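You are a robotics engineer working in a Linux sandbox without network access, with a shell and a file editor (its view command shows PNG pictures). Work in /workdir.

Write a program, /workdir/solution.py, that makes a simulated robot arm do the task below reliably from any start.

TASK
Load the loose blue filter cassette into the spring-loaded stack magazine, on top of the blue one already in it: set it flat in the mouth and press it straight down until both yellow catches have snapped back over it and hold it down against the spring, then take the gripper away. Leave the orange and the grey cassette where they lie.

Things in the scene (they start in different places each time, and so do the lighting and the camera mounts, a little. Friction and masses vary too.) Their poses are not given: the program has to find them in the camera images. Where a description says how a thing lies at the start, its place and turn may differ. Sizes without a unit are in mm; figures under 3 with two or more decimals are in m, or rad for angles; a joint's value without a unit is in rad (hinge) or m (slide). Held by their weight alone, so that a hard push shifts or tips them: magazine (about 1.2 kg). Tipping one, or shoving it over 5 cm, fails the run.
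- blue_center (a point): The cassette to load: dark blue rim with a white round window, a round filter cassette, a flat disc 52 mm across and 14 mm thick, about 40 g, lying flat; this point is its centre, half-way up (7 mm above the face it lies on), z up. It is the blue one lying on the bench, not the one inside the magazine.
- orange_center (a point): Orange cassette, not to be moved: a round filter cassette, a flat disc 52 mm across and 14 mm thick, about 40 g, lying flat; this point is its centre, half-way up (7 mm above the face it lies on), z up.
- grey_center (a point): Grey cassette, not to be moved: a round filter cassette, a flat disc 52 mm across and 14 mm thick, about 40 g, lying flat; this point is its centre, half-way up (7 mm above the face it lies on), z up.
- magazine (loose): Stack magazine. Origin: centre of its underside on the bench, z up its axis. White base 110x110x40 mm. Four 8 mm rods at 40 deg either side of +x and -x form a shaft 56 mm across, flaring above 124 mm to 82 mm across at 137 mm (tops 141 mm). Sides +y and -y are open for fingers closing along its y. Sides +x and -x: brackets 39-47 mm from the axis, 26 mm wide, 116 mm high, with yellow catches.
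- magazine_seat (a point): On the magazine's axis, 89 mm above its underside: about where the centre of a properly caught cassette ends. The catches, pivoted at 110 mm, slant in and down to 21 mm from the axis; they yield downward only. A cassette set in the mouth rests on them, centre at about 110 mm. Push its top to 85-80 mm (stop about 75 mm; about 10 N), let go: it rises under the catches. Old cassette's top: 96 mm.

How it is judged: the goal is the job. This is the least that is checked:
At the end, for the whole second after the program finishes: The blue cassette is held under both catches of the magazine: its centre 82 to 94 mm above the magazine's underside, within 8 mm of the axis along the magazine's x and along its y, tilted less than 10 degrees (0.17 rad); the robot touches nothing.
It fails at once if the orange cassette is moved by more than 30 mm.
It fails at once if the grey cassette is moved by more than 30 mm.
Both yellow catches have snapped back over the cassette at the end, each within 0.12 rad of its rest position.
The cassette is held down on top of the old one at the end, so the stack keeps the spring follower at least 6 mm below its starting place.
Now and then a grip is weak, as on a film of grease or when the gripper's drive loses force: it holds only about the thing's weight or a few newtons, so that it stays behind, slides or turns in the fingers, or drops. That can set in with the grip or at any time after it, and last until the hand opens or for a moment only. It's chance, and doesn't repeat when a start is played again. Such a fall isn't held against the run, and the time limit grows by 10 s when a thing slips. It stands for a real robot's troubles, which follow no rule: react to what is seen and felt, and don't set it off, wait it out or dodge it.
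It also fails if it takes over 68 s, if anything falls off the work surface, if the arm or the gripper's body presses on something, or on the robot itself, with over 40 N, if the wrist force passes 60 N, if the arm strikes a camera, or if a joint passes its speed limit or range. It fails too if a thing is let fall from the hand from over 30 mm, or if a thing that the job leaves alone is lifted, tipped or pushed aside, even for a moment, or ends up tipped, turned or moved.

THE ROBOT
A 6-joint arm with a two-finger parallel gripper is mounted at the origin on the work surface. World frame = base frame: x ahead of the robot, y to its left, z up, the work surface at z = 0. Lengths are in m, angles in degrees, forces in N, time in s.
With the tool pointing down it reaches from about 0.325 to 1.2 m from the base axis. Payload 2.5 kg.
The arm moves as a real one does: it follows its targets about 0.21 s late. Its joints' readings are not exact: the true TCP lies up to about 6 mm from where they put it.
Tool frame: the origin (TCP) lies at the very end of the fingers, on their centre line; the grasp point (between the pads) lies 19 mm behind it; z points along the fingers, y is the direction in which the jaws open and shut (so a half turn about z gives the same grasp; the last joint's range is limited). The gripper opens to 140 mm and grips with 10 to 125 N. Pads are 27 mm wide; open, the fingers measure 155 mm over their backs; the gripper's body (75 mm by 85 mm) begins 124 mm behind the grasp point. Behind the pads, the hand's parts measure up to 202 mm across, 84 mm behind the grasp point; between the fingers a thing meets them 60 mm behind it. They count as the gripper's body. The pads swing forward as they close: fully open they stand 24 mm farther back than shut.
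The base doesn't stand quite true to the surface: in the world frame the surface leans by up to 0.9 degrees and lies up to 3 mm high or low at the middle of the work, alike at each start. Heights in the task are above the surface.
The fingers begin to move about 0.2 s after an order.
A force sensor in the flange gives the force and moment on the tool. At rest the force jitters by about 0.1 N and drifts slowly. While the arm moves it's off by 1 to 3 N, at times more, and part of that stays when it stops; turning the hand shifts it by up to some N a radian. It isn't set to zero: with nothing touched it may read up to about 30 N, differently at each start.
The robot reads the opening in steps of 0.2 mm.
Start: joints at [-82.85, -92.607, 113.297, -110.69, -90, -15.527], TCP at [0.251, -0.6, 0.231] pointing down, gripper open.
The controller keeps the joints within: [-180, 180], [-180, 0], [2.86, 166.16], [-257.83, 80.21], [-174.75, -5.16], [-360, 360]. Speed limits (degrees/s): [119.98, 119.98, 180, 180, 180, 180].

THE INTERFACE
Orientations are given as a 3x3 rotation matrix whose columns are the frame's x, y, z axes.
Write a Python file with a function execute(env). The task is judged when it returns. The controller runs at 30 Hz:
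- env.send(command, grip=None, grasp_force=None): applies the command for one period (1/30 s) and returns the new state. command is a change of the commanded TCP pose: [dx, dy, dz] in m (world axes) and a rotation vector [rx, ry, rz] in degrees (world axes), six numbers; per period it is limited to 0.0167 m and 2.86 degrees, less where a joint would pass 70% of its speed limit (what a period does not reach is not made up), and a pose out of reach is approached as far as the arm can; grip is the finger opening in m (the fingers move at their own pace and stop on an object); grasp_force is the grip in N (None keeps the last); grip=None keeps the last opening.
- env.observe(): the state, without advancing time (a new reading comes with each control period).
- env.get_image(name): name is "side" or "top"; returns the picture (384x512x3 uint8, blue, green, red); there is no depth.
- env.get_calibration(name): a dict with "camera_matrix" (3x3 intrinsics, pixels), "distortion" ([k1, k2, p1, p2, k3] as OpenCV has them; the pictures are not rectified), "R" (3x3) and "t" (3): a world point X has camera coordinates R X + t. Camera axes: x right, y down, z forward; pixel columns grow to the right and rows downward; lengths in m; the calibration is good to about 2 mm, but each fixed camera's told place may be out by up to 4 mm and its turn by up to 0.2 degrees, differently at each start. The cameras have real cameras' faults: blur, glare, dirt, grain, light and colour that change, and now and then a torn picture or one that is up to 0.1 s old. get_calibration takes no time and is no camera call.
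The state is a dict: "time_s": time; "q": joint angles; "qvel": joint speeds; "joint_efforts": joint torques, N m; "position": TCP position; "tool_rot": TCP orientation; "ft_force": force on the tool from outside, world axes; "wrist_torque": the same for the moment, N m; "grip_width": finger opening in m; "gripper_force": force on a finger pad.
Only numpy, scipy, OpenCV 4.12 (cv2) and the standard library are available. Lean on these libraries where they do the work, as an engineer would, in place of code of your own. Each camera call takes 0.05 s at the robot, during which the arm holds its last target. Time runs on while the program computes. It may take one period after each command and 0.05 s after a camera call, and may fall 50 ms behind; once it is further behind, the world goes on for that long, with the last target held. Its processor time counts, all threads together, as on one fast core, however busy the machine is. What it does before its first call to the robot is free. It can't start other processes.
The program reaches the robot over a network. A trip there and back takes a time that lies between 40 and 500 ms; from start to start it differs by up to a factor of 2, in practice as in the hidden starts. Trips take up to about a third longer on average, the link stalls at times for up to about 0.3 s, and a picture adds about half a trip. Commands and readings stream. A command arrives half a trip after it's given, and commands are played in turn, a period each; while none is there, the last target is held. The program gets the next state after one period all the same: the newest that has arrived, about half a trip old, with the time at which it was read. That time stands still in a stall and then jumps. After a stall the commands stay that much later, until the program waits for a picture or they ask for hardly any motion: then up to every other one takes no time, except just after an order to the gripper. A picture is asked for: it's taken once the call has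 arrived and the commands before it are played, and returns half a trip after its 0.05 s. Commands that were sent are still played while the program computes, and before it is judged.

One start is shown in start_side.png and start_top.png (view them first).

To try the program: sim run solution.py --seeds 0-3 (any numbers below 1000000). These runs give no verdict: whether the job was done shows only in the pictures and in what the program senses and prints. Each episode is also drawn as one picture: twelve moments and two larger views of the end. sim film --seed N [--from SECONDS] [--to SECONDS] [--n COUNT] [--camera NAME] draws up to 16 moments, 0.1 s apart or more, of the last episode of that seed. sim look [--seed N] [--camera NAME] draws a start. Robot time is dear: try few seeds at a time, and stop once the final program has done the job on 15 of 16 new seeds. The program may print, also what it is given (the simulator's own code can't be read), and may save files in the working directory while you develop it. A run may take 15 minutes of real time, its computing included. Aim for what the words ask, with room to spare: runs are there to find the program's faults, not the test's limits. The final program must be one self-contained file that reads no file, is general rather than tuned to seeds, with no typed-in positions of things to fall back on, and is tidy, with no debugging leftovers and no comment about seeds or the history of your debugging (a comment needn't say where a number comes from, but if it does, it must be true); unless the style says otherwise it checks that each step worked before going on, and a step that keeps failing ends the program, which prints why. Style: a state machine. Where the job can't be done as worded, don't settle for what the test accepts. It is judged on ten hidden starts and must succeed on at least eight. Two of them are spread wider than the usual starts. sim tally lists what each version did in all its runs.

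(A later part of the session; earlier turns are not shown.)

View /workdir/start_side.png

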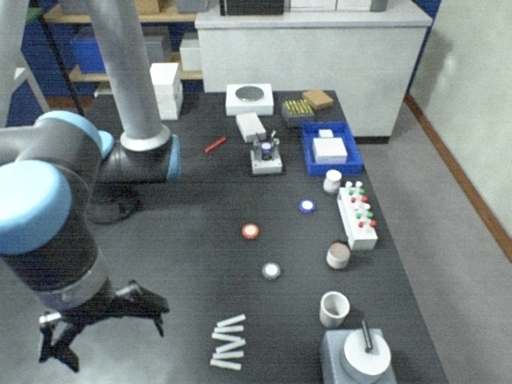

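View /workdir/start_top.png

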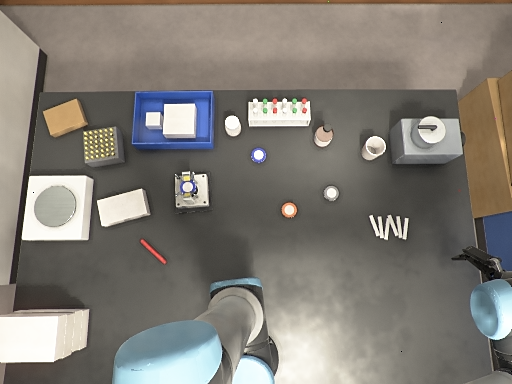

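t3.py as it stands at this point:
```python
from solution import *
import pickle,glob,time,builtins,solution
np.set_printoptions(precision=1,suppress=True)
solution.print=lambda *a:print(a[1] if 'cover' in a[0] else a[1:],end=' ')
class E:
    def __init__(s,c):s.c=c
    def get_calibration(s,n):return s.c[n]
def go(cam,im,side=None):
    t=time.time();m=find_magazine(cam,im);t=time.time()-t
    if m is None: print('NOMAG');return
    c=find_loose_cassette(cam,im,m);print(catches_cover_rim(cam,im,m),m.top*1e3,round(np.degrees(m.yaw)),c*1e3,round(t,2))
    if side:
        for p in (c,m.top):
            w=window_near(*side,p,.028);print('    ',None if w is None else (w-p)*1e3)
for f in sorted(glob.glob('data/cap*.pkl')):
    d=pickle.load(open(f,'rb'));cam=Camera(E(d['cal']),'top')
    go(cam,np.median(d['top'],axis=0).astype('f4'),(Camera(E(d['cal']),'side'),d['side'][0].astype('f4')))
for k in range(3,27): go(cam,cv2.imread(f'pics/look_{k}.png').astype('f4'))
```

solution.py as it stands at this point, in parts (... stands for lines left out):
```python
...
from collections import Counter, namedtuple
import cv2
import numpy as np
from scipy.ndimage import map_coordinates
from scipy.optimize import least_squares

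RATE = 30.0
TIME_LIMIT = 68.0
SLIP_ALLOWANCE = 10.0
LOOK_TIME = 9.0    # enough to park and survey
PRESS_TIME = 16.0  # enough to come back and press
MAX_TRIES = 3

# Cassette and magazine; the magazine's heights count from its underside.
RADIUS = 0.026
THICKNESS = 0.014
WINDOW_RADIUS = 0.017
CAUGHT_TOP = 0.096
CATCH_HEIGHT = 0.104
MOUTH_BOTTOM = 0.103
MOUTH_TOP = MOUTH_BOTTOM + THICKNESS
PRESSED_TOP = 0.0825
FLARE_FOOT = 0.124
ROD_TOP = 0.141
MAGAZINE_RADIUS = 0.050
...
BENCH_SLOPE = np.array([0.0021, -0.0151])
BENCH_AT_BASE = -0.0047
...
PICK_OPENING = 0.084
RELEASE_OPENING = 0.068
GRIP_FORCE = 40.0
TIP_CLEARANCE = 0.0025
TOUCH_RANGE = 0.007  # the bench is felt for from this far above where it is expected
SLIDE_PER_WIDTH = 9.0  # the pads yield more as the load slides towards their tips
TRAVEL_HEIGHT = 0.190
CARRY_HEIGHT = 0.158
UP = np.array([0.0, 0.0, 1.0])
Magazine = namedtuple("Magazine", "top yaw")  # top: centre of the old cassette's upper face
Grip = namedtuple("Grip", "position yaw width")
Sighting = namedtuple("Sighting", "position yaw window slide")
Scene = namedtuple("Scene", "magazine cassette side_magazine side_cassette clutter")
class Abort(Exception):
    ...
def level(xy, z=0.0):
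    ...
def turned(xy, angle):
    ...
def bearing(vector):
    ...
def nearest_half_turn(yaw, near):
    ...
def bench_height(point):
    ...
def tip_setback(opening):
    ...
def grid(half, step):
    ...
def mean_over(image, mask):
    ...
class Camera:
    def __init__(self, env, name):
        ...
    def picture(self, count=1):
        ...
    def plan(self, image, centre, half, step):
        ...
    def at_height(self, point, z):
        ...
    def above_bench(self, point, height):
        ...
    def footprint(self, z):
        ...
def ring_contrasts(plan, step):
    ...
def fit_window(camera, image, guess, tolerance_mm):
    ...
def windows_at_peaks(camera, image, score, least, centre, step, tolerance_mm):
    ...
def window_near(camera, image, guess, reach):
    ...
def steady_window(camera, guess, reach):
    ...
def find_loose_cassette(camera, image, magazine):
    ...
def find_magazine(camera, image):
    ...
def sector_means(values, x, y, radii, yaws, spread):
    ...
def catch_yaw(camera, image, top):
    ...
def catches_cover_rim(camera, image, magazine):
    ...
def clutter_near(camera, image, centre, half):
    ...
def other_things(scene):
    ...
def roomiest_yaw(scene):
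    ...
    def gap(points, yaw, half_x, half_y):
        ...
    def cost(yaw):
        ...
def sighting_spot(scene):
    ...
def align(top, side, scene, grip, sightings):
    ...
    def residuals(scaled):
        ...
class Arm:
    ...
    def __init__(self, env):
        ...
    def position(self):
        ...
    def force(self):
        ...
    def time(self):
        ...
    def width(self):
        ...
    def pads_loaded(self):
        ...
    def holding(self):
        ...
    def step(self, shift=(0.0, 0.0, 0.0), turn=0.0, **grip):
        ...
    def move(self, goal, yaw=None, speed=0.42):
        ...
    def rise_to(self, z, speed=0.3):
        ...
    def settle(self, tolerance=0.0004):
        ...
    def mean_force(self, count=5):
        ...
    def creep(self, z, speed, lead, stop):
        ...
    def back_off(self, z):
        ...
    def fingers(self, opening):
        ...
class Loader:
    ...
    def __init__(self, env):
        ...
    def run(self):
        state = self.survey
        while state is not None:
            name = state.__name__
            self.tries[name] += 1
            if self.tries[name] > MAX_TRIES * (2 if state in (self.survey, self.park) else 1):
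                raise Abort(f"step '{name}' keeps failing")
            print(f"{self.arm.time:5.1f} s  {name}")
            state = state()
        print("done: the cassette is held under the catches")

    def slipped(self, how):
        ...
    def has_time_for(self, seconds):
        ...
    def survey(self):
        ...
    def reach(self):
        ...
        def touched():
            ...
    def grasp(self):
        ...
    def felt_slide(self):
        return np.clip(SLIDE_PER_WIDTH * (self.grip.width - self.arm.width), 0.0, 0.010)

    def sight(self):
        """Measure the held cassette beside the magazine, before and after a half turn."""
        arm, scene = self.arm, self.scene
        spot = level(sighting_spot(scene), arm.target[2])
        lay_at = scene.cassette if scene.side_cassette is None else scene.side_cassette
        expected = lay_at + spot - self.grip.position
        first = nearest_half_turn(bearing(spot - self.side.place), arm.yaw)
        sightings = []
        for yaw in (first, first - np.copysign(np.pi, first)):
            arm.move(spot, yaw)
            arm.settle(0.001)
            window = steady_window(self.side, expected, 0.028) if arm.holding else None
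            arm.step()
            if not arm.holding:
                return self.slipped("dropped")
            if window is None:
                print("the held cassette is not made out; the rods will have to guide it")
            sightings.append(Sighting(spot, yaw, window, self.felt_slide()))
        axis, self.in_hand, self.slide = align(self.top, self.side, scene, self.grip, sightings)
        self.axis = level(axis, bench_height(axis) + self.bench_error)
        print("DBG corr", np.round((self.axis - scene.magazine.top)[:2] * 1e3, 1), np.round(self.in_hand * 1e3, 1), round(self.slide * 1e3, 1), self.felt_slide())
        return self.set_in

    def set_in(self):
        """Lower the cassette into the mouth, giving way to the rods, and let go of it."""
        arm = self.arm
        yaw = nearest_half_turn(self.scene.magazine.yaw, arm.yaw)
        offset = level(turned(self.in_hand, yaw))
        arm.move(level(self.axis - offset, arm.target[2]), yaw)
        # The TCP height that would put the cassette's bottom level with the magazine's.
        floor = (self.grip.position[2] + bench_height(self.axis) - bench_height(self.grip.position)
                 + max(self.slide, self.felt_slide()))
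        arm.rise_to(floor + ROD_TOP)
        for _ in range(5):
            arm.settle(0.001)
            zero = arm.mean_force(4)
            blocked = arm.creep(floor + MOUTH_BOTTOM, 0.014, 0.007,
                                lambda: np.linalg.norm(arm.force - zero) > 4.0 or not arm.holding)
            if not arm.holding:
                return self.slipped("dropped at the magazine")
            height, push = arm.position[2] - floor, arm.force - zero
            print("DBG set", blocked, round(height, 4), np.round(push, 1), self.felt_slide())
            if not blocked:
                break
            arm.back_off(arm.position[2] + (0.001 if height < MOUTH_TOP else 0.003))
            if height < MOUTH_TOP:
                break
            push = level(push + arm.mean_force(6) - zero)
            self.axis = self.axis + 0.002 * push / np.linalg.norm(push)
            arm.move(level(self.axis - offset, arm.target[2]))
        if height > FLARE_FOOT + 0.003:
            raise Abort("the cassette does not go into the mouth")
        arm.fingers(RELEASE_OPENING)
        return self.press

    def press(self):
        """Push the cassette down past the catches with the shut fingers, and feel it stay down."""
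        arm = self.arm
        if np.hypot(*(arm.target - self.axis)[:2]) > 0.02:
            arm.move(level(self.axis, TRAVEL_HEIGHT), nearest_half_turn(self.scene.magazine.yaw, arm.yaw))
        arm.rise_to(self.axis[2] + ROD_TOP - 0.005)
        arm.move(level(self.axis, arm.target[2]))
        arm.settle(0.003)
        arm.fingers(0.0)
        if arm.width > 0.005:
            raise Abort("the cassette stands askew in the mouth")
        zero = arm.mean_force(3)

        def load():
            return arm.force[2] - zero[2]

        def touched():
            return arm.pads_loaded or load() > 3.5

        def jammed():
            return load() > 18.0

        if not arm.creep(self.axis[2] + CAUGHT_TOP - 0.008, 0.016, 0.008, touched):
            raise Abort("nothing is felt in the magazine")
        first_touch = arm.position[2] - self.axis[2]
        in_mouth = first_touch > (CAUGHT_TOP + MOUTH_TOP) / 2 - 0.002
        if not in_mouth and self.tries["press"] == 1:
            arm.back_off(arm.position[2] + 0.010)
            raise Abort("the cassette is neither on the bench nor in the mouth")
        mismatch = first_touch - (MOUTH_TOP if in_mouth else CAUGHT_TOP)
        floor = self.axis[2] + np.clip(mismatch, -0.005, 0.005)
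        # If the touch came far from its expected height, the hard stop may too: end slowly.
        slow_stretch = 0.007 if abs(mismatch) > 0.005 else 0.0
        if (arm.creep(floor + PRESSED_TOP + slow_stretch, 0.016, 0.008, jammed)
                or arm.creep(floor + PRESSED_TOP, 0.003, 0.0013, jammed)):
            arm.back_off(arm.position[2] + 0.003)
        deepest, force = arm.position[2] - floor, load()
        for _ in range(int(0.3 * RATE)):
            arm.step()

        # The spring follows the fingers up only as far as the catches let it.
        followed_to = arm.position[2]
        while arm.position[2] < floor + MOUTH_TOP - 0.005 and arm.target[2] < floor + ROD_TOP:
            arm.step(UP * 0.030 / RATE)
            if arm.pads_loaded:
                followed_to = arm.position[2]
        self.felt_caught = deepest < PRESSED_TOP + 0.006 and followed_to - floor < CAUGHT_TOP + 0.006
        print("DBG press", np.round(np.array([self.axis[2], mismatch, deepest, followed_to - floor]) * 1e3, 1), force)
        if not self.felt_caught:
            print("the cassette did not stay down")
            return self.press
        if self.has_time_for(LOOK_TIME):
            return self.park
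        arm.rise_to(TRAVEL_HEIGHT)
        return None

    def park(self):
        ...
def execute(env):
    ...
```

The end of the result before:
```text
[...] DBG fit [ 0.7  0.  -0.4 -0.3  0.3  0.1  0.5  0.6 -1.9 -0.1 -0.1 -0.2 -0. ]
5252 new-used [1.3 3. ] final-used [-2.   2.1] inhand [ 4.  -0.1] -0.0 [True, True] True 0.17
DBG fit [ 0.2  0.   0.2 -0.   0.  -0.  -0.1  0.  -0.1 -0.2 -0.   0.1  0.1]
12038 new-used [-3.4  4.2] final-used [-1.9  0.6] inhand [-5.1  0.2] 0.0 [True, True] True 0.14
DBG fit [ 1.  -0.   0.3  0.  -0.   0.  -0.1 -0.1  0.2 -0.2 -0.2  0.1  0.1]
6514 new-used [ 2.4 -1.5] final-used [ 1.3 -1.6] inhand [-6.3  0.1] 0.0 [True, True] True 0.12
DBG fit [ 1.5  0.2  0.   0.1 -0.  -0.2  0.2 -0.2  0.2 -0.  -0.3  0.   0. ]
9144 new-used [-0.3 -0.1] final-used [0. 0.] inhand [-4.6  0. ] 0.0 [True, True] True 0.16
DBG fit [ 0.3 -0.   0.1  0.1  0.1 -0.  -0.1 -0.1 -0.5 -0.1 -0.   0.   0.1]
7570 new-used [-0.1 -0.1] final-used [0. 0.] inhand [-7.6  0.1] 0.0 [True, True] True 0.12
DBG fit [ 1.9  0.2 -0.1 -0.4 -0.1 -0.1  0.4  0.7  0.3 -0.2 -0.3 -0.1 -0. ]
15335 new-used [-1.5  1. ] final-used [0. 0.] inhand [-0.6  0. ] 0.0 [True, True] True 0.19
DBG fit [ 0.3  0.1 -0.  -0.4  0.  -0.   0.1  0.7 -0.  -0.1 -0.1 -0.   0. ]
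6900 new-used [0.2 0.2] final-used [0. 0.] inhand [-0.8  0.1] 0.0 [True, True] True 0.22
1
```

```bash
cd /workdir; python3 t3.py | grep -B2 -E "NOMAG|None|False"; python3 - <<'E'
s=open('solution.py').read()
def rep(a,b):
    global s
    assert s.count(a)==1,a
    s=s.replace(a,b)
rep('''        return np.clip(SLIDE_PER_WIDTH * (self.grip.width - self.arm.width), 0.0, 0.010)
''','''        """How far the cassette has slid down the fingers, judged by the change in their opening."""
        narrowing = self.grip.width - self.arm.width
        if -0.0001 < narrowing < 0.0012:
            return max(SLIDE_PER_WIDTH * narrowing, 0.0)
        return 0.003  # the grip force itself has changed: some slide is likely
''')
rep('''            arm.back_off(arm.position[2] + (0.001 if height < MOUTH_TOP else 0.003))
            if height < MOUTH_TOP:
                break
''','''            if height < MOUTH_BOTTOM + 0.010:  # on the catches
                arm.back_off(arm.position[2] + 0.001)
                break
            arm.back_off(arm.position[2] + 0.003)
''')
open('solution.py','w').write(s)
E
cat > inj.py <<'E'

_step=Arm.step; _st={'n':0}
def _inj(self,shift=(0.,0.,0.),turn=0.,**g):
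    mode=_st.setdefault('mode',int(abs(self.force[0])*1000)%1 or MODE)
    if _st['n']==0 and self.holding and self.state['gripper_force']>30 and not g:
        z=self.target[2]
        if z>.15: _st['up']=1
        if (mode=='lift' and z>.003) or (mode=='carry' and z>.15 and np.hypot(*shift[:2])>.008) or (mode=='mouth' and _st.get('up') and z<.1315):
            _st['n']=1; g=dict(grip=.056); print('INJECT',mode)
    elif 0<_st['n']<12:
        _st['n']+=1
        if _st['n']==12: g=dict(grip=0.)
    return _step(self,shift,turn,**g)
Arm.step=_inj
E
for m in "carry 20" "mouth 21"; do set -- $m; (cat solution.py; echo "MODE='$1'"; cat inj.py log.py) > dev.py; sim run dev.py --seeds $2; done
```

```text
[-36.  47. -63.  83.] True [496.3 290.6  88. ] -12 [ 463.8 -210.5   13.5] 0.29
     [ 0.6 -1.   0. ]
     None
seed 20: ran (53.37 s, 0.3 s of it while the program computed)
  peaks (forces smoothed over 0.04 s; joint_speed as a share of its limit): {'wrist_N': 20.8, 'joint_speed': 0.46}
  printed:
      0.0 s  survey
      0.0 s  reach
    DBG bench [ 555. -202.   14.] 0.0 -85 [587. 127.  91.]
     10.1 s  grasp
     12.2 s  sight
    INJECT carry
    the cassette dropped
     13.7 s  park
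     16.2 s  survey
     16.2 s  reach
    DBG bench [ 557. -134.   12.] 0.1 -160 [587. 127.  91.]
     26.5 s  grasp
     28.5 s  sight
    DBG fit [ 0.3 -0.   0.1 -0.  -0.1  0.1 -0.1  0.1  0.4 -0.1 -0.  -0.1  0. ]
    DBG corr [-3.5  1.9] [2. 0.] 4.0 0.003
     34.6 s  set_in
    DBG set False 0.104 [ 0.   0.1 -0.3] 0.003
     40.6 s  press
    DBG press [-5.4  0.3 83.5 95.4] 7.15813907142232
     48.0 s  park
     50.8 s  survey
    DBG cover [-65.  86. -41.  84.]
    done: the cassette is held under the catches
    tag 13730
seed 20 drawn, picture: /workdir/pics/film_23_20.png
1 run
seed 21: ran (43.96 s, 0.47 s of it while the program computed)
  peaks (forces smoothed over 0.04 s; joint_speed as a share of its limit): {'wrist_N': 29.78, 'joint_speed': 0.46}
  printed:
      0.0 s  survey
      0.0 s  reach
    DBG bench [449. -87.  12.] -0.1 -90 [503. 252.  89.]
     11.4 s  grasp
     13.6 s  sight
    DBG fit [ 1.   0.1 -0.1 -0.5 -0.1 -0.1  0.3  0.9  0.6 -0.1 -0.2 -0.1 -0. ]
    DBG corr [-8.4 -3.6] [-1. -0.] -0.0 0.0
     20.2 s  set_in
    INJECT mouth
    the cassette dropped at the magazine
     23.5 s  park
     26.7 s  survey
    no blue cassette in sight on the bench
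     26.7 s  press
    DBG press [-7.5  0.6 83.4 95.6] 6.897857632213254
     37.9 s  park
     41.2 s  survey
    DBG cover [-89.  52. -49.  93.]
    done: the cassette is held under the catches
    tag 8322
seed 21 drawn, picture: /workdir/pics/film_24_21.png
1 run
```

```bash
cd /workdir; python3 - <<'E'
import pickle
L=pickle.load(open('data/run_13730.pkl','rb'))['log'];p=None
for s in L:
    k=(round(s['grip_width']*1e3,1),round(s['gripper_force']/3))
    if k!=p and 26<s['time_s']<41: print(round(s['time_s'],2),k[0],round(s['gripper_force'],1),round(s['position'][2]*1e3,1))
    p=k
E
```

View /workdir/pics/film_23_20.png

```text
26.47 84.1 2.2 -8.6
26.57 84.1 5.4 -8.7
26.68 84.1 8.4 -8.8
26.73 84.1 0.4 -8.5
27.41 83.1 0.0 -1.2
27.44 76.1 0.0 -1.2
27.47 69.9 0.0 -1.2
27.51 59.5 0.0 -1.2
27.54 51.3 4.6 -1.2
27.57 48.9 39.7 -1.0
27.84 50.3 16.5 -1.2
27.88 50.6 14.6 -1.2
40.51 54.6 0.0 101.8
40.54 62.7 0.0 101.8
40.58 67.7 0.0 101.8
40.62 68.0 0.0 101.8
```

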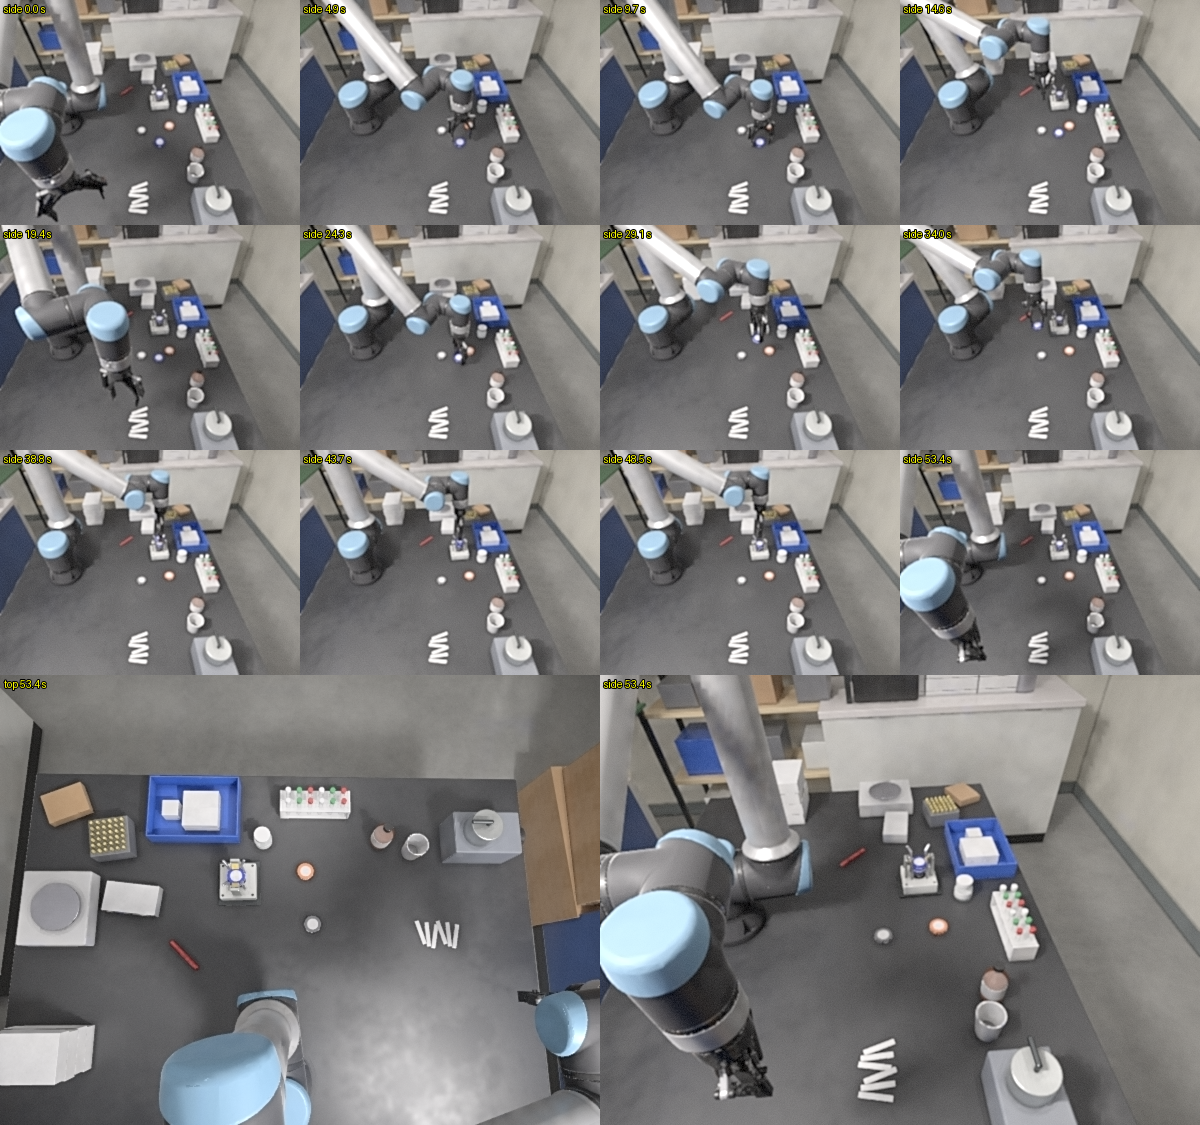

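```bash
cd /workdir; python3 - <<'E'
import re
s=open('solution.py').read()
s=re.sub(r'^ *print\("DBG.*\n','',s,flags=re.M)
def rep(a,b):
    global s
    assert s.count(a)==1,a
    s=s.replace(a,b)
rep("PRESS_TIME = 16.0","PRESS_TIME = 19.0")
rep("deepest, force = arm.position[2] - floor, load()","deepest = arm.position[2] - floor")
rep('''            print(f"{self.arm.time:5.1f} s  {name}")''','''            print(f"-> {name}")''')
rep('''        if not self.felt_caught:
            print("the cassette did not stay down")
            return self.press
''','''        print(f"pressed to {1e3 * deepest:.0f} mm, sprang back to {1e3 * (followed_to - floor):.0f} mm")
        if not self.felt_caught:
            return self.press
''')
rep('''            push = level(push''','''            print("giving way to a rod")
            push = level(push''')
rep('''        self.axis = level(axis, bench_height(axis) + self.bench_error)
''','''        self.axis = level(axis, bench_height(axis) + self.bench_error)
        if self.felt_slide() > 0:
            print("the grip has changed; allowing for a slide in the fingers")
''')
open('solution.py','w').write(s)
E
cat solution.py; awk 'length>105{print FNR": "length}' solution.py; python3 -m pyflakes solution.py
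```

```text
"""Load the loose blue filter cassette into the spring-loaded stack magazine.

A state machine:

    SURVEY -> REACH -> GRASP -> SIGHT -> SET_IN -> PRESS -> PARK -> SURVEY -> done

The top camera finds the cassette and the magazine.  The bench height is felt with the
finger tips.  Beside the magazine the side camera sights the held cassette before and
after a half turn of the hand, which separates the arm's own error from the cassette's
offset in the fingers.  The cassette is set in the mouth and pressed down with the shut
fingers, to a depth counted from where the spring is felt.  Any mishap leads through
PARK back to SURVEY, which goes on from whatever the cameras then show.

Lengths are in m, angles in rad, forces in N.
"""
from collections import Counter, namedtuple

import cv2
import numpy as np
from scipy.ndimage import map_coordinates
from scipy.optimize import least_squares

RATE = 30.0
TIME_LIMIT = 68.0
SLIP_ALLOWANCE = 10.0
LOOK_TIME = 9.0    # enough to park and survey
PRESS_TIME = 19.0  # enough to come back and press
MAX_TRIES = 3

# Cassette and magazine; the magazine's heights count from its underside.
RADIUS = 0.026
THICKNESS = 0.014
WINDOW_RADIUS = 0.017
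CAUGHT_TOP = 0.096
CATCH_HEIGHT = 0.104
MOUTH_BOTTOM = 0.103
MOUTH_TOP = MOUTH_BOTTOM + THICKNESS
PRESSED_TOP = 0.0825
FLARE_FOOT = 0.124
ROD_TOP = 0.141
MAGAZINE_RADIUS = 0.050

# How the bench leans in the base frame, alike at each start: a plane fitted to finger touches.
BENCH_SLOPE = np.array([0.0021, -0.0151])
BENCH_AT_BASE = -0.0047

# Hand.
PICK_OPENING = 0.084
RELEASE_OPENING = 0.068
GRIP_FORCE = 40.0
TIP_CLEARANCE = 0.0025
TOUCH_RANGE = 0.007  # the bench is felt for from this far above where it is expected
SLIDE_PER_WIDTH = 9.0  # the pads yield more as the load slides towards their tips
TRAVEL_HEIGHT = 0.190
CARRY_HEIGHT = 0.158

UP = np.array([0.0, 0.0, 1.0])

Magazine = namedtuple("Magazine", "top yaw")  # top: centre of the old cassette's upper face
Grip = namedtuple("Grip", "position yaw width")
Sighting = namedtuple("Sighting", "position yaw window slide")
Scene = namedtuple("Scene", "magazine cassette side_magazine side_cassette clutter")


class Abort(Exception):
    """The job can't be carried on."""


def level(xy, z=0.0):
    return np.array([xy[0], xy[1], z])


def turned(xy, angle):
    c, s = np.cos(angle), np.sin(angle)
    return np.array([c * xy[0] - s * xy[1], s * xy[0] + c * xy[1]])


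def bearing(vector):
    return np.arctan2(vector[1], vector[0])


def nearest_half_turn(yaw, near):
    """The yaw that gives the same grasp and lies closest to `near`."""
    return yaw + np.pi * np.round((near - yaw) / np.pi)


def bench_height(point):
    return BENCH_AT_BASE + BENCH_SLOPE @ point[:2]


def tip_setback(opening):
    """How far the finger tips stand behind the TCP: an arc that reaches 24 mm at 140 mm."""
    return 0.1 * (1.0 - np.sqrt(1.0 - (opening / 0.2 - 0.049) ** 2))


# ---------------------------------------------------------------------------- vision

def grid(half, step):
    n = int(round(half / step))
    axis = np.arange(-n, n + 1) * step
    return np.meshgrid(axis, axis)


def mean_over(image, mask):
    return cv2.filter2D(image, -1, (mask / mask.sum()).astype(np.float32))


class Camera:
    def __init__(self, env, name):
        calibration = env.get_calibration(name)
        self.env, self.name = env, name
        self.matrix = np.array(calibration["camera_matrix"], float)
        self.distortion = np.array(calibration["distortion"], float)
        self.R = np.array(calibration["R"], float)
        self.t = np.array(calibration["t"], float).ravel()
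        self.place = -self.R.T @ self.t

    def picture(self, count=1):
        """The median of `count` pictures; that of three is rid of a torn one."""
        shots = [self.env.get_image(self.name) for _ in range(count)]
        return np.median(shots, axis=0).astype(np.float32)

    def plan(self, image, centre, half, step):
        """Resample onto a level square about `centre`: columns along x, rows along y."""
        n = int(round(half / step))
        corner = centre - level([n * step, n * step])
        to_camera = np.column_stack([self.R[:, :2] * step, self.R @ corner + self.t])
        maps = cv2.initUndistortRectifyMap(self.matrix, self.distortion, np.linalg.inv(to_camera),
                                           np.eye(3), (2 * n + 1, 2 * n + 1), cv2.CV_32FC1)
        return cv2.remap(image, *maps, cv2.INTER_LINEAR, borderMode=cv2.BORDER_REPLICATE)

    def at_height(self, point, z):
        """The point at height z that is seen in the same pixel as `point`."""
        ray = point - self.place
        return self.place + ray * (z - self.place[2]) / ray[2]

    def above_bench(self, point, height):
        """The point `height` above the bench that is seen in the same pixel as `point`."""
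        for _ in range(2):
            point = self.at_height(point, bench_height(point) + height)
        return point

    def footprint(self, z):
        """Where the optical axis meets height z."""
        return self.at_height(self.place + self.R[2], z)


def ring_contrasts(plan, step):
    """Per pixel: how much lighter a window there is than its rim, and how much bluer the rim."""
    b, g, r = cv2.split(plan)
    light = (g + r) / 2
    blue = b - light
    x, y = grid(0.042, step)
    rho, phi = np.hypot(x, y), np.arctan2(y, x)
    window, outside = rho < 0.013, (rho > 0.032) & (rho < 0.042)
    arcs = [(rho > 0.019) & (rho < RADIUS) & (np.cos(phi - k * np.pi / 3) > 0.5) for k in range(6)]
    rim_light = np.sort([mean_over(light, arc) for arc in arcs], axis=0)[-2]
    rim_blue = np.sort([mean_over(blue, arc) for arc in arcs], axis=0)[1]
    return (mean_over(light, window) - rim_light,
            rim_blue - np.maximum(mean_over(blue, window), mean_over(blue, outside)))


def fit_window(camera, image, guess, tolerance_mm):
    """The centre of a cassette's white window, from an oval fitted to its edge in the level
    plane through `guess`; None if what is there is not such a window."""
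    half, step = 0.030, 0.0005
    angles = np.linspace(0, 2 * np.pi, 48, endpoint=False)
    rays = np.column_stack([np.cos(angles), np.sin(angles)])
    radii = np.arange(0.009, 0.028, 0.00025)
    samples = (rays[:, None, :] * radii[None, :, None] + half) / step
    terms = np.column_stack([rays, np.ones_like(angles), np.cos(2 * angles), np.sin(2 * angles)])
    centre = np.array(guess, float)
    for _ in range(4):
        b, g, r = cv2.split(cv2.GaussianBlur(camera.plan(image, centre, half, step), (0, 0), 0.001 / step))
        white = map_coordinates(np.minimum(b, (g + r) / 2), [samples[..., 1], samples[..., 0]], order=1)
        fall = -np.gradient(white, axis=1)
        weight = np.maximum(fall - 0.5 * fall.max(axis=1, keepdims=True), 0) + 1e-9
        edge_mm = 1e3 * (weight @ radii) / weight.sum(axis=1)
        fit = least_squares(lambda p: terms @ p - edge_mm, [0, 0, 1e3 * WINDOW_RADIUS, 0, 0],
                            jac=lambda p: terms, loss="soft_l1", f_scale=0.5)
        centre[:2] += fit.x[:2] / 1e3
    radius_mm, misfit_mm = fit.x[2], np.median(np.abs(fit.fun))
    settled = np.hypot(*fit.x[:2]) < 0.7
    roundish = np.hypot(*fit.x[3:]) < 0.2 * radius_mm
    return centre if settled and roundish and 13.5 < radius_mm < 24.5 and misfit_mm < tolerance_mm else None


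def windows_at_peaks(camera, image, score, least, centre, step, tolerance_mm):
    """The windows that can be fitted at the peaks of a square score map, the highest first."""
    peaks = np.flatnonzero((score == cv2.dilate(score, np.ones((9, 9)))) & (score > least))
    x, y = grid(len(score) // 2 * step, step)
    for k in sorted(peaks, key=lambda k: -score.flat[k])[:4]:
        peak = centre + level([x.flat[k], y.flat[k]])
        window = fit_window(camera, image, peak, tolerance_mm)
        if window is not None and np.linalg.norm(window - peak) < 0.008:
            yield window


def window_near(camera, image, guess, reach):
    """The centre of the cassette window within `reach` of `guess`, if there is one."""
    half, step = reach + 0.030, 0.002
    lighter, _ = ring_contrasts(camera.plan(image, guess, half, step), step)
    lighter[np.hypot(*grid(half, step)) > reach] = 0
    return next(windows_at_peaks(camera, image, lighter, 8, guess, step, 0.9), None)


def steady_window(camera, guess, reach):
    """Take pictures until two of them agree on the window near `guess`."""
    seen = []
    for _ in range(4):
        window = window_near(camera, camera.picture(), guess, reach)
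        if window is None:
            continue
        for other in seen:
            if np.linalg.norm(other - window) < 0.0012:
                return (other + window) / 2
        seen.append(window)
    return None


def find_loose_cassette(camera, image, magazine):
    """The window centre of the blue cassette that lies on the bench, if there is one."""
    half, step = 0.6, 0.003
    centre = camera.footprint(THICKNESS)
    lighter, bluer = ring_contrasts(camera.plan(image, centre, half, step), step)
    score = np.sqrt(np.maximum(lighter, 0) * np.maximum(bluer, 0))
    x, y = grid(half, step)
    stack = camera.at_height(magazine.top, THICKNESS) - centre
    score[np.hypot(x - stack[0], y - stack[1]) < 0.035] = 0
    window = next(windows_at_peaks(camera, image, score, 28, centre, step, 1.8), None)
    return None if window is None else camera.above_bench(window, THICKNESS)


def find_magazine(camera, image):
    """Look for a window with a yellow catch on either side and blue rim between them."""
    half, step = 0.55, 0.003
    centre = camera.footprint(CAUGHT_TOP)
    b, g, r = cv2.split(camera.plan(image, centre, half, step))
    x, y = grid(0.036, step)
    rho, phi = np.hypot(x, y), np.arctan2(y, x)
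    blue = b - (g + r) / 2
    neutral = mean_over(blue, rho < 0.013)
    angles = np.arange(16) * np.pi / 8
    catch = [neutral - mean_over(blue, (rho > 0.024) & (rho < 0.035) & (np.cos(phi - a) > 0.96))
             for a in angles]
    rim = [mean_over(blue, (rho > 0.019) & (rho < RADIUS) & (np.cos(phi - a) > 0.7)) - neutral
           for a in angles]
    score = np.sqrt(np.max([np.maximum(np.minimum(catch[k], catch[k + 8]), 0)
                            * np.maximum(np.minimum(rim[k + 4], rim[k - 4]), 0) for k in range(8)], axis=0))
    window = next(windows_at_peaks(camera, image, score, 15, centre, step, 1.8), None)
    if window is None:
        return None
    top = camera.above_bench(window, CAUGHT_TOP)
    return Magazine(top, catch_yaw(camera, image, top))


def sector_means(values, x, y, radii, yaws, spread):
    """Mean of `values` in the ring between `radii`, within `spread` of each of `yaws`."""
    band = (np.hypot(x, y) > radii[0]) & (np.hypot(x, y) < radii[1])
    sectors = np.cos(np.arctan2(y, x)[band] - yaws[:, None]) > np.cos(spread)
    return sectors @ values[band] / sectors.sum(axis=1)


def catch_yaw(camera, image, top):
    """The direction in which the two yellow catches lie from the cassette at `top`."""
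    half, step = 0.040, 0.001
    b, g, r = cv2.split(camera.plan(image, top + UP * (CATCH_HEIGHT - CAUGHT_TOP), half, step))
    yaws = np.linspace(-np.pi, np.pi, 180, endpoint=False)
    yellow = sector_means(np.minimum(g, r) - b, *grid(half, step), (0.027, 0.037), yaws, 0.27)
    yellow = np.maximum(yellow - np.median(yellow), 0)
    both = np.sqrt(yellow[:90] * yellow[90:])
    return np.angle(np.maximum(both - both.max() / 2, 0) @ np.exp(2j * yaws[:90])) / 2


def catches_cover_rim(camera, image, magazine):
    """Whether both catches hide the blue rim of the uppermost cassette."""
    half, step = 0.030, 0.001
    b, g, r = cv2.split(camera.plan(image, magazine.top, half, step))
    blue = b - (g + r) / 2
    x, y = grid(half, step)
    blue -= blue[np.hypot(x, y) < 0.013].mean()
    rim = sector_means(blue, x, y, (0.021, RADIUS), magazine.yaw + np.arange(4) * np.pi / 2, 0.25)
    return max(rim[0], rim[2]) < 0.3 * (rim[1] + rim[3]) / 2


def clutter_near(camera, image, centre, half):
    """Bench positions (x, y) near `centre` that don't look like bare bench."""
    step = 0.004
    plan = camera.plan(image, level(centre), half + 0.06, step)
    plan = cv2.GaussianBlur(plan, (0, 0), 1.0).clip(0, 255).astype(np.uint8)
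    differs = cv2.absdiff(plan, cv2.medianBlur(plan, 51)).max(axis=2) > 25
    x, y = grid(half + 0.06, step)
    differs &= np.hypot(x, y) < half
    return np.column_stack([x[differs], y[differs]]) + centre[:2]


def other_things(scene):
    """The clutter without the loose cassette itself."""
    return scene.clutter[np.hypot(*(scene.clutter - scene.cassette[:2]).T) > RADIUS + 0.012]


def roomiest_yaw(scene):
    """The hand's yaw that keeps the fingers and their links farthest from other things."""
    others = other_things(scene) - scene.cassette[:2]
    tower = (scene.magazine.top - scene.cassette)[None, :2]

    def gap(points, yaw, half_x, half_y):
        along, across = np.abs(turned(points.T, -yaw))
        return np.hypot(np.maximum(along - half_x, 0), np.maximum(across - half_y, 0))

    def cost(yaw):
        fingers = np.exp(-gap(others, yaw, 0.014, PICK_OPENING / 2 + 0.010) / 0.008).sum()
        links = np.exp(-gap(others, yaw, 0.020, 0.085) / 0.010).sum()
        rods = np.exp(-(gap(tower, yaw, 0.020, 0.085) - MAGAZINE_RADIUS) / 0.010).sum()
        return fingers + 0.1 * links + 30 * rods + 0.02 * np.cos(yaw) ** 2

    return min(np.radians(np.arange(-180, 0, 5)), key=cost)


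def sighting_spot(scene):
    """A place near the magazine, on the cassette's side, with bare bench below it."""
    towards = bearing(scene.cassette - scene.magazine.top)
    spots = [scene.magazine.top[:2] + turned([distance, 0], towards + swing)
             for distance in (0.14, 0.17, 0.20) for swing in np.radians([0, -20, 20, -40, 40])]
    spots = [spot for spot in spots if np.hypot(*spot) > 0.40] or [scene.cassette[:2]]
    others = other_things(scene)
    return min(spots, key=lambda spot: np.exp(-(np.hypot(*(others - spot).T) / 0.04) ** 2).sum())


def align(top, side, scene, grip, sightings):
    """Fit all that both cameras saw, allowing for their mounting errors and the arm's own.

    Returns the magazine's axis (x, y) as the arm's readings have it, the held cassette's
    offset from the TCP in tool axes, and how far it has slid down the fingers.
    """
    camera_sigma = [0.002] * 3 + [np.radians(0.1)] * 3
    sigmas = [camera_sigma, camera_sigma, [0.003, 0.003, 0.001], [0.05] * 2, [0.05] * 2, [0.006, 0.0005],
              [0.003 if sighting.slide > 0 else 0.0004 for sighting in sightings]]
    cuts = np.cumsum([len(sigma) for sigma in sigmas])[:-1]
    sigmas = np.concatenate(sigmas)
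    felt_slides = np.array([sighting.slide for sighting in sightings])

    def residuals(scaled):
        top_error, side_error, arm_error, to_cassette, to_magazine, in_hand, slides = np.split(
            scaled * sigmas, cuts)
        cassette = scene.cassette + level(to_cassette)
< truncated lines 347-371 >
...------------------------------------------------------------------------ motion

class Arm:
    """Streams commands with the tool pointing down and keeps track of the commanded pose."""

    def __init__(self, env):
        self.env = env
        self.state = env.observe()
        self.target = self.position
        self.yaw = bearing(np.array(self.state["tool_rot"])[:, 0])

    @property
    def position(self):
        return np.array(self.state["position"], float)

    @property
    def force(self):
        return np.array(self.state["ft_force"], float)

    @property
    def time(self):
        return self.state["time_s"]

    @property
    def width(self):
        return self.state["grip_width"]

    @property
    def pads_loaded(self):
        return self.state["gripper_force"] > 0.3

    @property
    def holding(self):
        return abs(self.width - 2 * RADIUS) < 0.012

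    def step(self, shift=(0.0, 0.0, 0.0), turn=0.0, **grip):
        self.state = self.env.send([*shift, 0.0, 0.0, np.degrees(turn)], **grip)
        self.target = self.target + shift
        self.yaw += turn

    def move(self, goal, yaw=None, speed=0.42):
        """Move smoothly to `goal`, on an arc round the base; `speed` is the peak."""
        start, start_yaw = self.target, self.yaw
        turn = 0.0 if yaw is None else yaw - start_yaw
        polar = [np.array([np.hypot(*p[:2]), bearing(p), p[2]]) for p in (start, goal)]
        change = polar[1] - polar[0]
        length = np.linalg.norm(change * [1, max(polar[0][0], polar[1][0]), 1])
        cruise = max(length / speed, abs(turn) / 1.45, abs(change[1]) / 1.1, abs(turn - change[1]) / 1.9)
        ramp = int(RATE * np.clip(cruise, 0.15, 0.35))
        rates = np.convolve(np.ones(int(RATE * cruise) + 1), np.hanning(ramp + 2)[1:-1])
        for share in np.cumsum(rates) / rates.sum():
            radius, azimuth, z = polar[0] + share * change
            self.step(level(turned([radius, 0], azimuth), z) - self.target,
                      start_yaw + share * turn - self.yaw)

    def rise_to(self, z, speed=0.3):
        self.move(level(self.target, z), speed=speed)

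    def settle(self, tolerance=0.0004):
        """Wait until the arm has arrived where it was sent."""
        for _ in range(int(2.5 * RATE)):
            heading = bearing(np.array(self.state["tool_rot"])[:, 0])
            if (np.linalg.norm(self.position - self.target) < tolerance
                    and np.cos(heading - self.yaw) > np.cos(0.02)):
                return
            self.step()
        raise Abort("the arm does not get to where it is sent")

    def mean_force(self, count=5):
        readings = []
        for _ in range(count):
            self.step()
            readings.append(self.force)
        return np.mean(readings, axis=0)

    def creep(self, z, speed, lead, stop):
        """Go down to z, never commanding more than `lead` beyond the last reading, which
        bounds the overshoot whatever the link does.  True if `stop()` came first."""
        for _ in range(int(RATE * (3.0 + 3 * abs(self.target[2] - z) / speed))):
            if stop():
                return True
            if self.target[2] < z + 1e-6 and self.position[2] < z + 0.0012:
                return False
            lowest = max(z, self.position[2] - lead, self.target[2] - speed / RATE)
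            self.step(UP * min(lowest - self.target[2], 0.0))
        return True

    def back_off(self, z):
        """Command height z at once, to take the load off a contact."""
        self.step(UP * np.clip(z - self.target[2], 0.0, 0.012))

    def fingers(self, opening):
        """Order an opening and wait until the fingers have reached it or stopped on something."""
        self.step(grip=opening, grasp_force=GRIP_FORCE)
        before, ordered, recent = self.width, self.time, []
        while self.time < ordered + 2.0 and abs(self.width - opening) > 0.002:
            last = self.time
            self.step()
            if self.time > last:
                recent = recent[-3:] + [self.width]
            if len(recent) == 4 and np.ptp(recent) < 0.0005 and abs(self.width - before) > 0.004:
                return


# ---------------------------------------------------------------------------- the job

class Loader:
    """Each state is a method that returns the next state, or None when the job is done."""

    def __init__(self, env):
        self.arm = Arm(env)
        self.top, self.side = Camera(env, "top"), Camera(env, "side")
        self.home = self.arm.target
        self.tries = Counter()
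        self.deadline = TIME_LIMIT
        self.scene = None
        self.bench_error = 0.0    # how much higher than expected the bench was felt
        self.grip = None
        self.axis = None          # TCP position at the centre of the magazine's underside
        self.in_hand = None       # the held cassette's offset from the TCP, in tool axes
        self.slide = 0.0          # how far it has slid down the fingers
        self.felt_caught = False

    def run(self):
        state = self.survey
        while state is not None:
            name = state.__name__
            self.tries[name] += 1
            if self.tries[name] > MAX_TRIES * (2 if state in (self.survey, self.park) else 1):
                raise Abort(f"step '{name}' keeps failing")
            print(f"-> {name}")
            state = state()
        print("done: the cassette is held under the catches")

    def slipped(self, how):
        print(f"the cassette {how}")
        self.deadline = TIME_LIMIT + SLIP_ALLOWANCE
        return self.park

    def has_time_for(self, seconds):
        return self.arm.time + seconds < self.deadline

    def survey(self):
        """Find the magazine and the loose cassette, and choose how to go on."""
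        image = self.top.picture(3)
        seen = find_magazine(self.top, image)
        if self.felt_caught:
            if seen is not None and catches_cover_rim(self.top, image, seen):
                return None
            print("the catches are not seen over the cassette")
            if not self.has_time_for(PRESS_TIME):
                raise Abort("the catch was felt but not seen, and no time is left to press again")
            return self.press
        if seen is None and self.scene is None:
            print("no magazine in sight")
            return self.survey
        magazine = seen or self.scene.magazine
        cassette = find_loose_cassette(self.top, image, magazine)
        if cassette is None:
            print("no blue cassette in sight on the bench")
            return self.survey if self.axis is None else self.press
        middle = (cassette + magazine.top) / 2
        clutter = clutter_near(self.top, image, middle, np.linalg.norm(cassette - middle) + 0.18)
        image = self.side.picture(3)
        self.scene = Scene(magazine, cassette, window_near(self.side, image, magazine.top, 0.024),
                           window_near(self.side, image, cassette, 0.024), clutter)
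        return self.reach

    def reach(self):
        """Put the open fingers round the cassette and feel for the bench."""
        arm, scene = self.arm, self.scene
        spot = scene.cassette
        if scene.side_cassette is not None:
            spot = spot + 0.4 * (scene.side_cassette - spot)
        yaw = nearest_half_turn(roomiest_yaw(scene), arm.yaw)
        contact = bench_height(spot) - tip_setback(PICK_OPENING)
        arm.step(grip=PICK_OPENING, grasp_force=GRIP_FORCE)
        arm.move(level(spot, TRAVEL_HEIGHT), yaw)
        arm.rise_to(contact + THICKNESS + TOUCH_RANGE)
        arm.settle(0.002)
        zero = arm.mean_force(3)

        def touched():
            return arm.pads_loaded or arm.force[2] - zero[2] > 4.0

        if (arm.creep(contact + TOUCH_RANGE, 0.020, 0.010, touched)
                or not arm.creep(contact - TOUCH_RANGE, 0.0022, 0.001, touched)):
            arm.back_off(arm.position[2] + 0.010)
            print("the bench is not where it should be")
            return self.park
        self.bench_error = arm.position[2] - contact
        arm.back_off(bench_height(spot) + self.bench_error + TIP_CLEARANCE - tip_setback(2 * RADIUS))
        return self.grasp

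    def grasp(self):
        """Grip the cassette by its rim and lift it."""
        arm = self.arm
        arm.settle(0.001)
        arm.fingers(0.0)
        if not arm.holding:
            print("the fingers did not close on the cassette")
            arm.fingers(PICK_OPENING)
            return self.park
        self.grip = Grip(arm.target, arm.yaw, arm.width)
        arm.rise_to(self.grip.position[2] + CARRY_HEIGHT)
        return self.sight if arm.holding else self.slipped("stayed behind")

    def felt_slide(self):
        """How far the cassette has slid down the fingers, judged by the change in their opening."""
        narrowing = self.grip.width - self.arm.width
        if -0.0001 < narrowing < 0.0012:
            return max(SLIDE_PER_WIDTH * narrowing, 0.0)
        return 0.003  # the grip force itself has changed: some slide is likely

    def sight(self):
        """Measure the held cassette beside the magazine, before and after a half turn."""
        arm, scene = self.arm, self.scene
        spot = level(sighting_spot(scene), arm.target[2])
        lay_at = scene.cassette if scene.side_cassette is None else scene.side_cassette
        expected = lay_at + spot - self.grip.position
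        first = nearest_half_turn(bearing(spot - self.side.place), arm.yaw)
        sightings = []
        for yaw in (first, first - np.copysign(np.pi, first)):
            arm.move(spot, yaw)
            arm.settle(0.001)
            window = steady_window(self.side, expected, 0.028) if arm.holding else None
            arm.step()
            if not arm.holding:
                return self.slipped("dropped")
            if window is None:
                print("the held cassette is not made out; the rods will have to guide it")
            sightings.append(Sighting(spot, yaw, window, self.felt_slide()))
        axis, self.in_hand, self.slide = align(self.top, self.side, scene, self.grip, sightings)
        self.axis = level(axis, bench_height(axis) + self.bench_error)
        if self.felt_slide() > 0:
            print("the grip has changed; allowing for a slide in the fingers")
        return self.set_in

    def set_in(self):
        """Lower the cassette into the mouth, giving way to the rods, and let go of it."""
        arm = self.arm
        yaw = nearest_half_turn(self.scene.magazine.yaw, arm.yaw)
        offset = level(turned(self.in_hand, yaw))
        arm.move(level(self.axis - offset, arm.target[2]), yaw)
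        # The TCP height that would put the cassette's bottom level with the magazine's.
        floor = (self.grip.position[2] + bench_height(self.axis) - bench_height(self.grip.position)
                 + max(self.slide, self.felt_slide()))
        arm.rise_to(floor + ROD_TOP)
        for _ in range(5):
            arm.settle(0.001)
            zero = arm.mean_force(4)
            blocked = arm.creep(floor + MOUTH_BOTTOM, 0.014, 0.007,
                                lambda: np.linalg.norm(arm.force - zero) > 4.0 or not arm.holding)
            if not arm.holding:
                return self.slipped("dropped at the magazine")
            height, push = arm.position[2] - floor, arm.force - zero
            if not blocked:
                break
            if height < MOUTH_BOTTOM + 0.010:  # on the catches
                arm.back_off(arm.position[2] + 0.001)
                break
            arm.back_off(arm.position[2] + 0.003)
            print("giving way to a rod")
            push = level(push + arm.mean_force(6) - zero)
            self.axis = self.axis + 0.002 * push / np.linalg.norm(push)
            arm.move(level(self.axis - offset, arm.target[2]))
        if height > FLARE_FOOT + 0.003:
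            raise Abort("the cassette does not go into the mouth")
        arm.fingers(RELEASE_OPENING)
        return self.press

    def press(self):
        """Push the cassette down past the catches with the shut fingers, and feel it stay down."""
        arm = self.arm
        if np.hypot(*(arm.target - self.axis)[:2]) > 0.02:
            arm.move(level(self.axis, TRAVEL_HEIGHT), nearest_half_turn(self.scene.magazine.yaw, arm.yaw))
        arm.rise_to(self.axis[2] + ROD_TOP - 0.005)
        arm.move(level(self.axis, arm.target[2]))
        arm.settle(0.003)
        arm.fingers(0.0)
        if arm.width > 0.005:
            raise Abort("the cassette stands askew in the mouth")
        zero = arm.mean_force(3)

        def load():
            return arm.force[2] - zero[2]

        def touched():
            return arm.pads_loaded or load() > 3.5

        def jammed():
            return load() > 18.0

        if not arm.creep(self.axis[2] + CAUGHT_TOP - 0.008, 0.016, 0.008, touched):
            raise Abort("nothing is felt in the magazine")
        first_touch = arm.position[2] - self.axis[2]
        in_mouth = first_touch > (CAUGHT_TOP + MOUTH_TOP) / 2 - 0.002
        if not in_mouth and self.tries["press"] == 1:
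            arm.back_off(arm.position[2] + 0.010)
            raise Abort("the cassette is neither on the bench nor in the mouth")
        mismatch = first_touch - (MOUTH_TOP if in_mouth else CAUGHT_TOP)
        floor = self.axis[2] + np.clip(mismatch, -0.005, 0.005)
        # If the touch came far from its expected height, the hard stop may too: end slowly.
        slow_stretch = 0.007 if abs(mismatch) > 0.005 else 0.0
        if (arm.creep(floor + PRESSED_TOP + slow_stretch, 0.016, 0.008, jammed)
                or arm.creep(floor + PRESSED_TOP, 0.003, 0.0013, jammed)):
            arm.back_off(arm.position[2] + 0.003)
        deepest = arm.position[2] - floor
        for _ in range(int(0.3 * RATE)):
            arm.step()

        # The spring follows the fingers up only as far as the catches let it.
        followed_to = arm.position[2]
        while arm.position[2] < floor + MOUTH_TOP - 0.005 and arm.target[2] < floor + ROD_TOP:
            arm.step(UP * 0.030 / RATE)
            if arm.pads_loaded:
                followed_to = arm.position[2]
        self.felt_caught = deepest < PRESSED_TOP + 0.006 and followed_to - floor < CAUGHT_TOP + 0.006
        print(f"pressed to {1e3 * deepest:.0f} mm, sprang back to {1e3 * (followed_to - floor):.0f} mm")
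        if not self.felt_caught:
            return self.press
        if self.has_time_for(LOOK_TIME):
            return self.park
        arm.rise_to(TRAVEL_HEIGHT)
        return None

    def park(self):
        """Take the hand up and out of the cameras' way."""
        arm = self.arm
        arm.rise_to(TRAVEL_HEIGHT)
        arm.move(self.home, speed=0.48)
        arm.settle(0.05)
        return self.survey


def execute(env):
    try:
        Loader(env).run()
    except Abort as reason:
        print(f"stopped: {reason}")
174: 107
185: 108
249: 108
646: 106
```

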